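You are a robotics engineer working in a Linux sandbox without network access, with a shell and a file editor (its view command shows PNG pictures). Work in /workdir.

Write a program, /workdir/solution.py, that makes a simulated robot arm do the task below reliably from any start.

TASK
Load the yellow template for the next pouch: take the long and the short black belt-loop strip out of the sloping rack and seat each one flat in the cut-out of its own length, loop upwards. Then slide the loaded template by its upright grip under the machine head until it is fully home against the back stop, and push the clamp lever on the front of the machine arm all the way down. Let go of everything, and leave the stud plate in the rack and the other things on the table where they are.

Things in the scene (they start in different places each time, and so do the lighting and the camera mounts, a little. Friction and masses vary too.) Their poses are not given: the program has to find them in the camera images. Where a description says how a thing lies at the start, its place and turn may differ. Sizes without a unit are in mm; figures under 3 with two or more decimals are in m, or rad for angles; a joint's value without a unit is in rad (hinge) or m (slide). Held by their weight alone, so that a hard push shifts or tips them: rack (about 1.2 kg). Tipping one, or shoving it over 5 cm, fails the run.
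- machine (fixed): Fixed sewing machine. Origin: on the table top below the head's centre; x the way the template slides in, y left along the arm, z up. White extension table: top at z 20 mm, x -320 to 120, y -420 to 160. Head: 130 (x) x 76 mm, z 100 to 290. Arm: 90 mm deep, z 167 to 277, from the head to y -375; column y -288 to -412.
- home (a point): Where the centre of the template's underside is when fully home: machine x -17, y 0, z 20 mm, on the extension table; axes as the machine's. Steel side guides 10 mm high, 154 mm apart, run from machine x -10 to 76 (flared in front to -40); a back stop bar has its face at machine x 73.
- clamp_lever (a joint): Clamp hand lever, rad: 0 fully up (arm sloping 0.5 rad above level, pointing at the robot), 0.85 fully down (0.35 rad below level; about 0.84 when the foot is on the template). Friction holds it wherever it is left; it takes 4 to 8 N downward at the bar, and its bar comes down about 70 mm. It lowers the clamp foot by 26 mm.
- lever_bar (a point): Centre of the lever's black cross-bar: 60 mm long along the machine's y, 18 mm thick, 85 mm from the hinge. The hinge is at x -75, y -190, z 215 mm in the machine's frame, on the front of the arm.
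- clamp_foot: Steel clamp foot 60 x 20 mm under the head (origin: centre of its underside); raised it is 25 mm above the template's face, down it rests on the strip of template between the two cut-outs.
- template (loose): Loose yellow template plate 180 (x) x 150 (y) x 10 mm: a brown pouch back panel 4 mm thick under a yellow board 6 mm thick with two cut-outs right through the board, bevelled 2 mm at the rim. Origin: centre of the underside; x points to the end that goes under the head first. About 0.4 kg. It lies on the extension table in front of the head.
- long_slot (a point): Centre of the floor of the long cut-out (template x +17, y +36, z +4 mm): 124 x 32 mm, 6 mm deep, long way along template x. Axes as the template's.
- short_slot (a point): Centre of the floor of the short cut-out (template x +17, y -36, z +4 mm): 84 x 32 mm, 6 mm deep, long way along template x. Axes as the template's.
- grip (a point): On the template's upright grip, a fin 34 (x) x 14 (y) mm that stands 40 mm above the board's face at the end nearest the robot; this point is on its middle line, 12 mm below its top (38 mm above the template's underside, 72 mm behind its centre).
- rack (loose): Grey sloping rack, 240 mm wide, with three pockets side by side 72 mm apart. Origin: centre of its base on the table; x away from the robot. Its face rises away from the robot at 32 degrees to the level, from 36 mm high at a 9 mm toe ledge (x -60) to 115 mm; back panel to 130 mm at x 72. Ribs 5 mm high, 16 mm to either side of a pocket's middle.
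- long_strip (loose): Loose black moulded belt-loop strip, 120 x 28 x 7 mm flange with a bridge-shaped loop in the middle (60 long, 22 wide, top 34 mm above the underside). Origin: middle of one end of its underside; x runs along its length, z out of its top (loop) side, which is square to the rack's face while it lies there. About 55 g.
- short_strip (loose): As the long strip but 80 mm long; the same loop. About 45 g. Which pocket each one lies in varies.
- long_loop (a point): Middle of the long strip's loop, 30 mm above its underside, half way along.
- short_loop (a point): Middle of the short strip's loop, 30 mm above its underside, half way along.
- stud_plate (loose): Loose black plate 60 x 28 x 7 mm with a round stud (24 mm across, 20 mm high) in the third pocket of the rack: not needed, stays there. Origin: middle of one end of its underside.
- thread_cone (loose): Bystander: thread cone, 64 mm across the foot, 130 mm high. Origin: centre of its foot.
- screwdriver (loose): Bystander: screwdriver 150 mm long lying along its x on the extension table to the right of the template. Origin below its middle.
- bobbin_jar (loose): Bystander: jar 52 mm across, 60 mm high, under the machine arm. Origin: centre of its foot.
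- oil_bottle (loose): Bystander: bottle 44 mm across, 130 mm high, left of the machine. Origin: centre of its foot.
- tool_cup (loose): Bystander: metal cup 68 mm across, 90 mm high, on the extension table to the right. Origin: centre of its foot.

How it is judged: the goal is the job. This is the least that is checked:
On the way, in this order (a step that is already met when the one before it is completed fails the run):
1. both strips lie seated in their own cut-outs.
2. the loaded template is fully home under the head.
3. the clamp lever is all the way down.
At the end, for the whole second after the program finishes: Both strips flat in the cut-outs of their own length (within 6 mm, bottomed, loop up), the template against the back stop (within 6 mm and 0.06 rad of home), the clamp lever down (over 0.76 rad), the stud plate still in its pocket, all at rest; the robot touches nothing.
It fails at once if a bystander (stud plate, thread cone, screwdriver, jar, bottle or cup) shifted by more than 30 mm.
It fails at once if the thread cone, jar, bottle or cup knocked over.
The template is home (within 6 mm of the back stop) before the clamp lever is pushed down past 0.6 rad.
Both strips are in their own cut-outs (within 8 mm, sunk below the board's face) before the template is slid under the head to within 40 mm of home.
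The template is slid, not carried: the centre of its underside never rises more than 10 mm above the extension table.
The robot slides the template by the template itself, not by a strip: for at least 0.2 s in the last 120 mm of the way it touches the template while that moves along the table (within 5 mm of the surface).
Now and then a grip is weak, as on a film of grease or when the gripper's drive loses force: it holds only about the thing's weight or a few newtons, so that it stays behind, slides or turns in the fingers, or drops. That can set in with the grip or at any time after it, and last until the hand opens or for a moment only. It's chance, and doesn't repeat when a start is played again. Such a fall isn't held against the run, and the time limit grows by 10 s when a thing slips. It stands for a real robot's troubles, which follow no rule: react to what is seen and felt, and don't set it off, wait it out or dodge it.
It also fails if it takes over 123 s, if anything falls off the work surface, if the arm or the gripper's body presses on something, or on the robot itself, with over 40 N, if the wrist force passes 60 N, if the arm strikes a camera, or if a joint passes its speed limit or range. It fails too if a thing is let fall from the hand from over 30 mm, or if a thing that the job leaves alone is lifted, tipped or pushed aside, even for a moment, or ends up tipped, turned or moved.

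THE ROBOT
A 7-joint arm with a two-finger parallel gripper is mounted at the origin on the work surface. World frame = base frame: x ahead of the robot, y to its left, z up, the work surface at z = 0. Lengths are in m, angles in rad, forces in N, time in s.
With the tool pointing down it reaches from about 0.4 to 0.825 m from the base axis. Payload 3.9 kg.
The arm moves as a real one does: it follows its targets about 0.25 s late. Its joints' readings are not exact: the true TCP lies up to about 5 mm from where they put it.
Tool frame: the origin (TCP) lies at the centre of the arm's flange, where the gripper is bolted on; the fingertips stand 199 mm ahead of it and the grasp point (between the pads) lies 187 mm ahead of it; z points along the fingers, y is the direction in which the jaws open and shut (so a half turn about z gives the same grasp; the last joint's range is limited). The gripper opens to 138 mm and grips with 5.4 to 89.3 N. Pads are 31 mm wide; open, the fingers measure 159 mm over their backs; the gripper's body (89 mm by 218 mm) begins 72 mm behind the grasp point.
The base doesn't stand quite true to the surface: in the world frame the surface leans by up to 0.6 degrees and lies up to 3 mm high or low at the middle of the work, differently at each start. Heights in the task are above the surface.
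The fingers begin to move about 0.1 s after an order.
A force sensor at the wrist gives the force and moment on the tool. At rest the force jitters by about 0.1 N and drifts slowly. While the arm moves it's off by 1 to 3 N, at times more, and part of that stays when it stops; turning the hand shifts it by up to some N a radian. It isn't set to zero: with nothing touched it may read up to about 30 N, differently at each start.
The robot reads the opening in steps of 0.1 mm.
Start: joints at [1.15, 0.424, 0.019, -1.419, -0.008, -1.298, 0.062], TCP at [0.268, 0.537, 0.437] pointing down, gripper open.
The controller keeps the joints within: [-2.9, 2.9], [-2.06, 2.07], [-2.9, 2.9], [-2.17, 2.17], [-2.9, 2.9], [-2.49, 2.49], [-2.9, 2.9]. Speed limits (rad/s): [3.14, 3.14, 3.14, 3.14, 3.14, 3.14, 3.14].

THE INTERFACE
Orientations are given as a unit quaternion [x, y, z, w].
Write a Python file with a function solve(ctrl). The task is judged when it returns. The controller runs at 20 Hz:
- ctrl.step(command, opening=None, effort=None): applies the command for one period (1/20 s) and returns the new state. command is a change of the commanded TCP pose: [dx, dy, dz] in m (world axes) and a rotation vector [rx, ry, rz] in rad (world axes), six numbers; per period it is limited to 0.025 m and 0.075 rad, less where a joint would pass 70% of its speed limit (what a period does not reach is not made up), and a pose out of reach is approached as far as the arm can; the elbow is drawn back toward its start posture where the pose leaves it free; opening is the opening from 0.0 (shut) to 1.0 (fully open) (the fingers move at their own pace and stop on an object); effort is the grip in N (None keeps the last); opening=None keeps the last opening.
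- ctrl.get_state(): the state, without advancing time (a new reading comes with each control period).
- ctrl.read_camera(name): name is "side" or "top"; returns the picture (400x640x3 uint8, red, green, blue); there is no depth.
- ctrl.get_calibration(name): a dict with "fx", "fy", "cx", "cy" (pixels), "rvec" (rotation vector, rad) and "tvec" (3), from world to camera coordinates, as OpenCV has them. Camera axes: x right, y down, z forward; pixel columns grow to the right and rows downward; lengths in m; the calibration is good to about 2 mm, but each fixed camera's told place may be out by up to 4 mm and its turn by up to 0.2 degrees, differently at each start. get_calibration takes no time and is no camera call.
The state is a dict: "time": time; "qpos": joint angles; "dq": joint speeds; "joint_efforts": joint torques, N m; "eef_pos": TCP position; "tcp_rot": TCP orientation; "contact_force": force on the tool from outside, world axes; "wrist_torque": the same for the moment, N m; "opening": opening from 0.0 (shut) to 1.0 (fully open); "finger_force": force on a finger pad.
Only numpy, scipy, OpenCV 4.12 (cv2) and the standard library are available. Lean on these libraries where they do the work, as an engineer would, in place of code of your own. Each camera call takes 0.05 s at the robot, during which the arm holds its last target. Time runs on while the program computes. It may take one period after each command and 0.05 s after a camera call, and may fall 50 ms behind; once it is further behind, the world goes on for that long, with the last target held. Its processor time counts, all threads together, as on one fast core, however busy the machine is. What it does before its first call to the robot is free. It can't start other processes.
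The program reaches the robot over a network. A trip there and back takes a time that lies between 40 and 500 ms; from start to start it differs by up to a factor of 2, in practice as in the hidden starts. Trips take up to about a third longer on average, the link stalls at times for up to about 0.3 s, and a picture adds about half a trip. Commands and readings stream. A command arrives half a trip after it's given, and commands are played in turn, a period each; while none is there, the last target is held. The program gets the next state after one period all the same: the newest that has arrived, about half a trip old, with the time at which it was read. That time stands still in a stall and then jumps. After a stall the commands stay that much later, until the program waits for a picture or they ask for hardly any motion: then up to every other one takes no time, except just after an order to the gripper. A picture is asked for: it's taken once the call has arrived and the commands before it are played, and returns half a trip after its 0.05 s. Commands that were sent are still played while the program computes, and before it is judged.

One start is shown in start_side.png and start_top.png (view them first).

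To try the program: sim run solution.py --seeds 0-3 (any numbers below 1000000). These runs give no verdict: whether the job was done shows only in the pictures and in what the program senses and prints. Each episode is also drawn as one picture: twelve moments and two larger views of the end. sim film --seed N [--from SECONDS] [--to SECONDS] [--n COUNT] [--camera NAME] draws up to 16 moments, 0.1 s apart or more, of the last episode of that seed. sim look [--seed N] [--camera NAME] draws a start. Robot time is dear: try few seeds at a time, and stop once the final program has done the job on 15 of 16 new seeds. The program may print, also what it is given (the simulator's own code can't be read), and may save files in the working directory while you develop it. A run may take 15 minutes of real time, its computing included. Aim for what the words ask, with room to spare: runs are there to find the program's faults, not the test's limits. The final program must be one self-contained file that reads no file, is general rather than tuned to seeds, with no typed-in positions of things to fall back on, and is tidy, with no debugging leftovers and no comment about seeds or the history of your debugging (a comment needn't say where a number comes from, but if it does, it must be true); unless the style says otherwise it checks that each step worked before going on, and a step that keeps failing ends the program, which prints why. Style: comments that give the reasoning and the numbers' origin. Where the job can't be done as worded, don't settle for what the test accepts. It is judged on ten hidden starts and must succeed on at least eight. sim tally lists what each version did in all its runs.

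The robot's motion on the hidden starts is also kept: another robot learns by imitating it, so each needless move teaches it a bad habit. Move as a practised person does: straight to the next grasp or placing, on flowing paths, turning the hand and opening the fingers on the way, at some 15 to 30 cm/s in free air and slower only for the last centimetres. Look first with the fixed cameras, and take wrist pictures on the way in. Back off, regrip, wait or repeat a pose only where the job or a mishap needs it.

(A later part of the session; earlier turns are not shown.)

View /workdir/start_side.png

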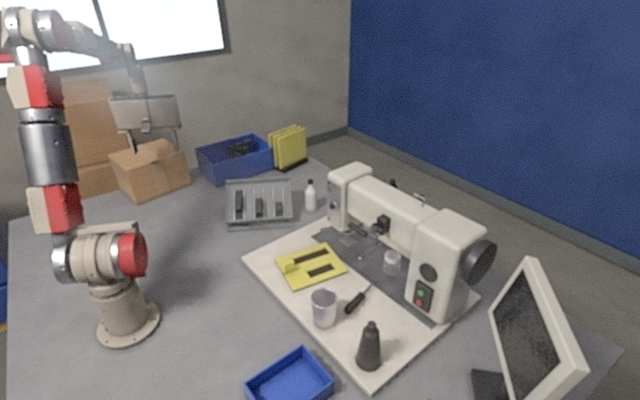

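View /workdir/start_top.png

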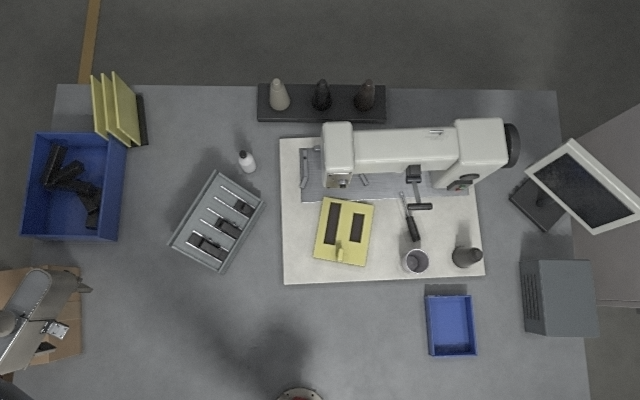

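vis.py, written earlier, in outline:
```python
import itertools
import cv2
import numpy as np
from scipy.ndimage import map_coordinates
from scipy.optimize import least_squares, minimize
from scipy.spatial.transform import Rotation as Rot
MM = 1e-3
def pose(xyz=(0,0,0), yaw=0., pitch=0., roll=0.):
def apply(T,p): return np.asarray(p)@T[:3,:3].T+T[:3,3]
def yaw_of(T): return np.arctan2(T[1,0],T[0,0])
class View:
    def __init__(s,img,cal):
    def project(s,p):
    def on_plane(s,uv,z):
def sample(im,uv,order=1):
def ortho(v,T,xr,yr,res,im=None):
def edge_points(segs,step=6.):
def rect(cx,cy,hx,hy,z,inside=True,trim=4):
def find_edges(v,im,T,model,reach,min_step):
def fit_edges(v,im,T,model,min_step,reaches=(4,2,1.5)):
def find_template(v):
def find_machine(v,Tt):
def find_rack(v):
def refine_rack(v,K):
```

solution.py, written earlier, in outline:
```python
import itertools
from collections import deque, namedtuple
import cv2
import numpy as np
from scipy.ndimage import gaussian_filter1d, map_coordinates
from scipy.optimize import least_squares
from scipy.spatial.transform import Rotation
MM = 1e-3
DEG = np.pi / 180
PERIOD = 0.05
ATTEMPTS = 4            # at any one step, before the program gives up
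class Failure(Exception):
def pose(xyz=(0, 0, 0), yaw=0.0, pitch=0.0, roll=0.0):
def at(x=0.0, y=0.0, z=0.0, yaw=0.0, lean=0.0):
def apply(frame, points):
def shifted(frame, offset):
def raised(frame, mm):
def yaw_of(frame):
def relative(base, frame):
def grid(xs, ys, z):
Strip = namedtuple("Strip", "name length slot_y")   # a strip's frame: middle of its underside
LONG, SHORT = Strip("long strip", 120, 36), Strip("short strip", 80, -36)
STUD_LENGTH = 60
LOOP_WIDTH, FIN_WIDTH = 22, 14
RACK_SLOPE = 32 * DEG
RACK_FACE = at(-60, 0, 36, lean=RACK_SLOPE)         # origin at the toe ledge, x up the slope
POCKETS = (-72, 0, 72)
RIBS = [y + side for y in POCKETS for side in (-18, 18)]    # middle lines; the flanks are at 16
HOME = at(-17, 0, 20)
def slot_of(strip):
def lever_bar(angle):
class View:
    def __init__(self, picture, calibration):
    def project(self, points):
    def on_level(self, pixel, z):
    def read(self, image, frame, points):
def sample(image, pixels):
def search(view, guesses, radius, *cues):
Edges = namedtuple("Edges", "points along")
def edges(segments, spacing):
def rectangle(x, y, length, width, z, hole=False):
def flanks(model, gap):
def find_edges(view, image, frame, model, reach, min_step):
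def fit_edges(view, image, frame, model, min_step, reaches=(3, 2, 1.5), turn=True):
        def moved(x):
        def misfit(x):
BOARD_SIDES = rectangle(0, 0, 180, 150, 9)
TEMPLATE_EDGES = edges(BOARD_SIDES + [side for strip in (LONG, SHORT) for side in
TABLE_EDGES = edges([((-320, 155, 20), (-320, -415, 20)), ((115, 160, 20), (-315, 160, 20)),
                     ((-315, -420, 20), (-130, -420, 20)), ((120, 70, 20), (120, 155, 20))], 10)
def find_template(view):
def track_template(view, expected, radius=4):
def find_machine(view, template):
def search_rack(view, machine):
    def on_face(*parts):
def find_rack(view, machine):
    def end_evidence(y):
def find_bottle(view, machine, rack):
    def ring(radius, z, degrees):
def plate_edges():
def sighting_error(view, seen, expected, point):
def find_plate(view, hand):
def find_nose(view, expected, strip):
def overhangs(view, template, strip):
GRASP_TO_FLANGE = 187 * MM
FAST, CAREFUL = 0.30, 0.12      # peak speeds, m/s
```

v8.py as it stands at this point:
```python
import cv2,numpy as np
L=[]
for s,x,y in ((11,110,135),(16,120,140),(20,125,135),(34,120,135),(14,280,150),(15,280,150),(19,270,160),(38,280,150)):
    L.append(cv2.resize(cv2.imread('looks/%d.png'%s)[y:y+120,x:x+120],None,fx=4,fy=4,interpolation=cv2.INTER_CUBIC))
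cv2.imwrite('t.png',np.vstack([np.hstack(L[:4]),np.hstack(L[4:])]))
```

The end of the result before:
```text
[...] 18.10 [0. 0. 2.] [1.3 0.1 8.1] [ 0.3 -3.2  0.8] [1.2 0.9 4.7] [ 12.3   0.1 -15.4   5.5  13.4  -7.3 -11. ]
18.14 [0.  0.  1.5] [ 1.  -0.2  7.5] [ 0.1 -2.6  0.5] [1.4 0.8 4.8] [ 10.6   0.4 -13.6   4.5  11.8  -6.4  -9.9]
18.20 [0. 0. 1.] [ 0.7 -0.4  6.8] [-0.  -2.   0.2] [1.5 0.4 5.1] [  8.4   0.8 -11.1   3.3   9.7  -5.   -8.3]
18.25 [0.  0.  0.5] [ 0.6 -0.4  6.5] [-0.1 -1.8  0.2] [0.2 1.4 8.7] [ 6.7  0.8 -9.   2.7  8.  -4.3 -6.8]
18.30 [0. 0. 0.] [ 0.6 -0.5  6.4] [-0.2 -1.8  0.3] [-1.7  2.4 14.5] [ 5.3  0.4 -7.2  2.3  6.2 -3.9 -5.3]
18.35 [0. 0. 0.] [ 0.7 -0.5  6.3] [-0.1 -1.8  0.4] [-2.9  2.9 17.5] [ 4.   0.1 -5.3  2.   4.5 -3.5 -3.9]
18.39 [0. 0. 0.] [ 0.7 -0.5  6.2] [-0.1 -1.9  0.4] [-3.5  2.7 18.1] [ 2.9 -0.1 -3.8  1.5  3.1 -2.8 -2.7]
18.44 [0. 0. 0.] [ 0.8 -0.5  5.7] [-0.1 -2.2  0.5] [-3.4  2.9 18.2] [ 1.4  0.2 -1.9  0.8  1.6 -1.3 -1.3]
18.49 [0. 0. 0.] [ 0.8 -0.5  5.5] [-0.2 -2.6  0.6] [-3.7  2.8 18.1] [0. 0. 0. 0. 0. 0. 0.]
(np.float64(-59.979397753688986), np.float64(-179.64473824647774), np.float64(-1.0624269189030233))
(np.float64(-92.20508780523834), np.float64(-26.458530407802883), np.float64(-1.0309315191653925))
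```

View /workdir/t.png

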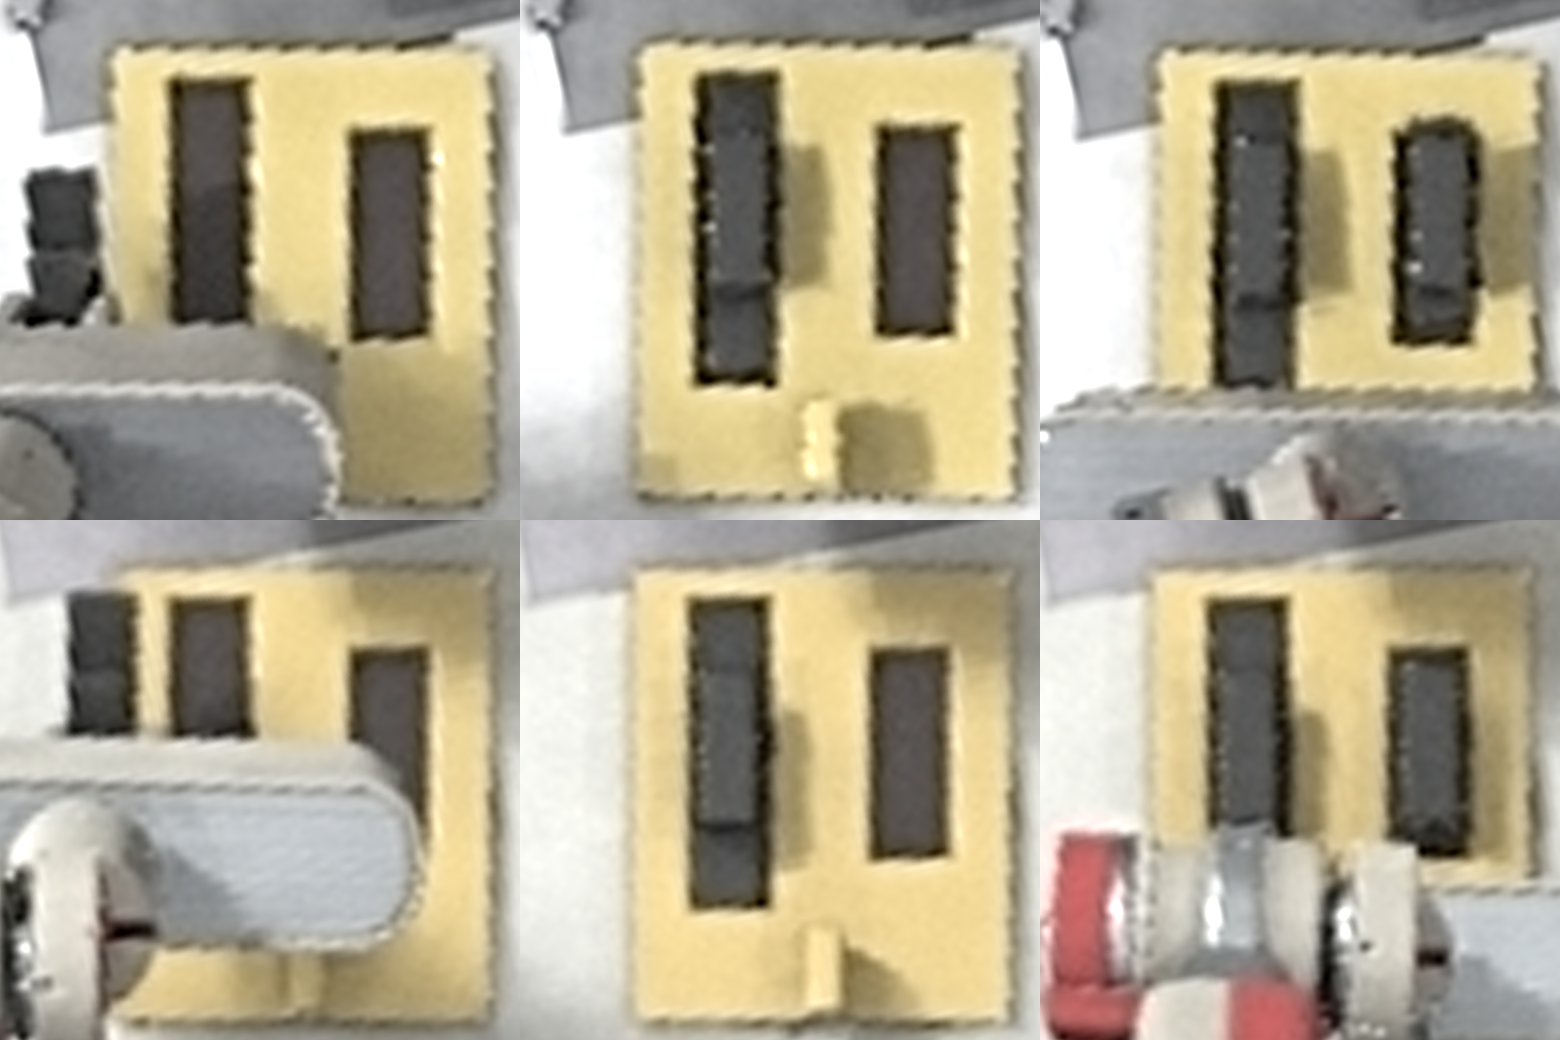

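```bash
cd /workdir; cat > bt.py <<'E'
from solution import *
import pickle,glob,os
from vis import ortho
np.set_printoptions(precision=1, suppress=True)
if not os.path.exists('data/scenes.pkl'):
    G=[pickle.load(open(f,'rb')) for f in sorted(glob.glob('data/g_*'))]
    cal=dict(G[0]['top_cal']); cal['rvec']=np.mean([g['top_cal']['rvec'] for g in G],0);cal['tvec']=np.mean([g['top_cal']['tvec'] for g in G],0); S=[]
    for im,c in [(g['top'][0],g['top_cal']) for g in G]+[(cv2.imread('looks/%d.png'%s)[...,::-1],cal) for s in range(10,80)]:
        v=View(im,c); T=find_template(v); M=find_machine(v,T); S.append((im,c,T,M,*find_rack(v,M)))
    pickle.dump(S,open('data/scenes.pkl','wb'))
def fb(view, machine, rack):
    spots = apply(machine, grid(range(-200, 51, 3), range(180, 420, 3), 0))
    in_rack = np.abs(apply(np.linalg.inv(rack), spots) / MM - (5, 0, 0))
    spots = spots[(in_rack[:, 0] > 85) | (in_rack[:, 1] > 135)]
    towards = view.eye - spots.mean(axis=0)
    def ring(radius, z, degrees):
        angles = np.radians(degrees) + np.arctan2(towards[1], towards[0])
        points = np.c_[radius * np.cos(angles), radius * np.sin(angles), np.full(len(angles), z)] * MM
        return sample(view.light, view.project(spots[:, None] + points))
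    cap = np.median(ring(5, 128, range(0, 360, 72)), axis=1)
    around = np.sort(ring(17, 128, range(0, 360, 36)), axis=1)[:, 3]
    shoulder = ring(16, 98, (-50, 0, 50)).mean(axis=1)
    left, right = ring(34, 90, (70, 100)).mean(axis=1), ring(34, 90, (-70, -100)).mean(axis=1)
    f=np.c_[around-cap,(shoulder-cap)/2,(shoulder-np.maximum(left,right)+.2)]
    score=f.min(1)
    return pose(spots[score.argmax()]),score.max(),f[score.argmax()]
out=[]
for im,c,T,M,K,p in pickle.load(open('data/scenes.pkl','rb')):
    v=View(im,c); v.rgb=im.astype(np.float32); B,s,f=fb(v,M,K); o=ortho(v,B@at(z=125),(-.06,.06),(-.06,.06),.001)[:120,:120].copy()
    cv2.putText(o,'%.2f'%s,(0,12),0,.45,(255,255,0)); cv2.putText(o,'%.2f %.2f %.2f'%tuple(f),(0,115),0,.38,(255,255,0)); out.append((s,o))
bs=[o for s,o in sorted(out,key=lambda x:x[0])]; bs+=[bs[0]*0]
cv2.imwrite('s.png',np.vstack([np.hstack(bs[i:i+15]) for i in range(0,75,15)])[...,::-1])
def oh(view,im,template,strip,ms):
    result = []
    for side in rectangle(17, strip.slot_y, strip.length + 4, 32, 8, hole=True):
        model = edges([side], 3)
        hits, _, found = find_edges(view, im, template, model, 3, ms)
        points = np.array([view.on_level(hit, template[2, 3] + 8 * MM) for hit in hits])
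        beyond = (apply(np.linalg.inv(template), points) - model.points) @ np.cross([0, 0, 1], model.along[0])
        result.append(np.median(beyond[found]) / MM if found.mean() > 0.3 else np.nan)
    return np.array(result)
P=[]
for f in sorted(glob.glob('data/e1_*')):
    d=pickle.load(open(f,'rb')); P+=[(f[5:]+t,*d['pics'][t]['top'],d['T']) for t in('start','after120','after80')]
for f in sorted(glob.glob('data/r_*')):
    d=pickle.load(open(f,'rb')); P+=[(f[5:]+str(i),*d['pics'][i][:2],d['pics'][i][3]) for i in(3,4)]
for n,im,c,T in P:
    v=View(im,c); T,_=track_template(v,T); g=np.exp(v.light); print(n,oh(v,g,T,LONG,8),oh(v,g,T,SHORT,8),'|',oh(v,v.yellow,T,LONG,3),oh(v,v.yellow,T,SHORT,3))
E
python3 bt.py 2>&1 | grep -v WARN
```

View /workdir/s.png

```text
e1_493.pklstart [-0.5  0.6  1.   0.5] [-0.9  0.5  1.   0.5] | [-0.8 -2.1  0.9  0.2] [-1.1 -0.2  0.8  0.3]
e1_493.pklafter120 [1.9 4.2 1.2 0.4] [-0.6  0.3  0.8  0.6] | [2.  0.1 0.5 0.3] [-0.8 -1.1  0.7  0.5]
e1_493.pklafter80 [2.1 4.  0.9 0.5] [1.  0.8 1.  0.7] | [ 2.4 -0.2  0.3  0.2] [ 0.2 -0.3  0.8  0.6]
e1_555.pklstart [-0.7  0.3  1.1  0.6] [-0.6  0.5  0.9  0.5] | [-0.8 -2.1  0.5  0.3] [-1.  -0.7  0.7  0.4]
e1_555.pklafter120 [ 0.9 10.1  1.4  0.5] [-0.1  1.1 -0.1  0.8] | [0.  nan 0.4 0.3] [-0.8 -0.  -0.4  0.8]
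e1_555.pklafter80 [ 0.8 10.1  1.5  0.6] [1.2 7.9 1.4 0.7] | [0.2 nan 0.9 0.5] [0.3 7.2 0.2 0.4]
r_2579.pkl3 [1.  1.3 1.5 0.7] [-0.4  0.2  0.9  0.7] | [ 0.  -1.5  1.   0.8] [-0.6 -0.5  0.3  0.6]
r_2579.pkl4 [ 1.1  0.2  1.6 -0.3] [1.5 5.9 1.2 1.1] | [ 0.4 -2.3  1.2  nan] [0.  5.4 0.7 0.8]
r_98016.pkl3 [0.3 0.7 1.5 0.9] [-0.7  0.6  0.9  0.4] | [ 0.2 -2.   1.   0.1] [-1.2 -0.6  0.6  0.1]
r_98016.pkl4 [0.  0.4 1.8 nan] [0.5 0.4 1.7 0.5] | [ 0.8 -2.4  1.2  nan] [-0.3 -1.3  1.5 -0.6]
```

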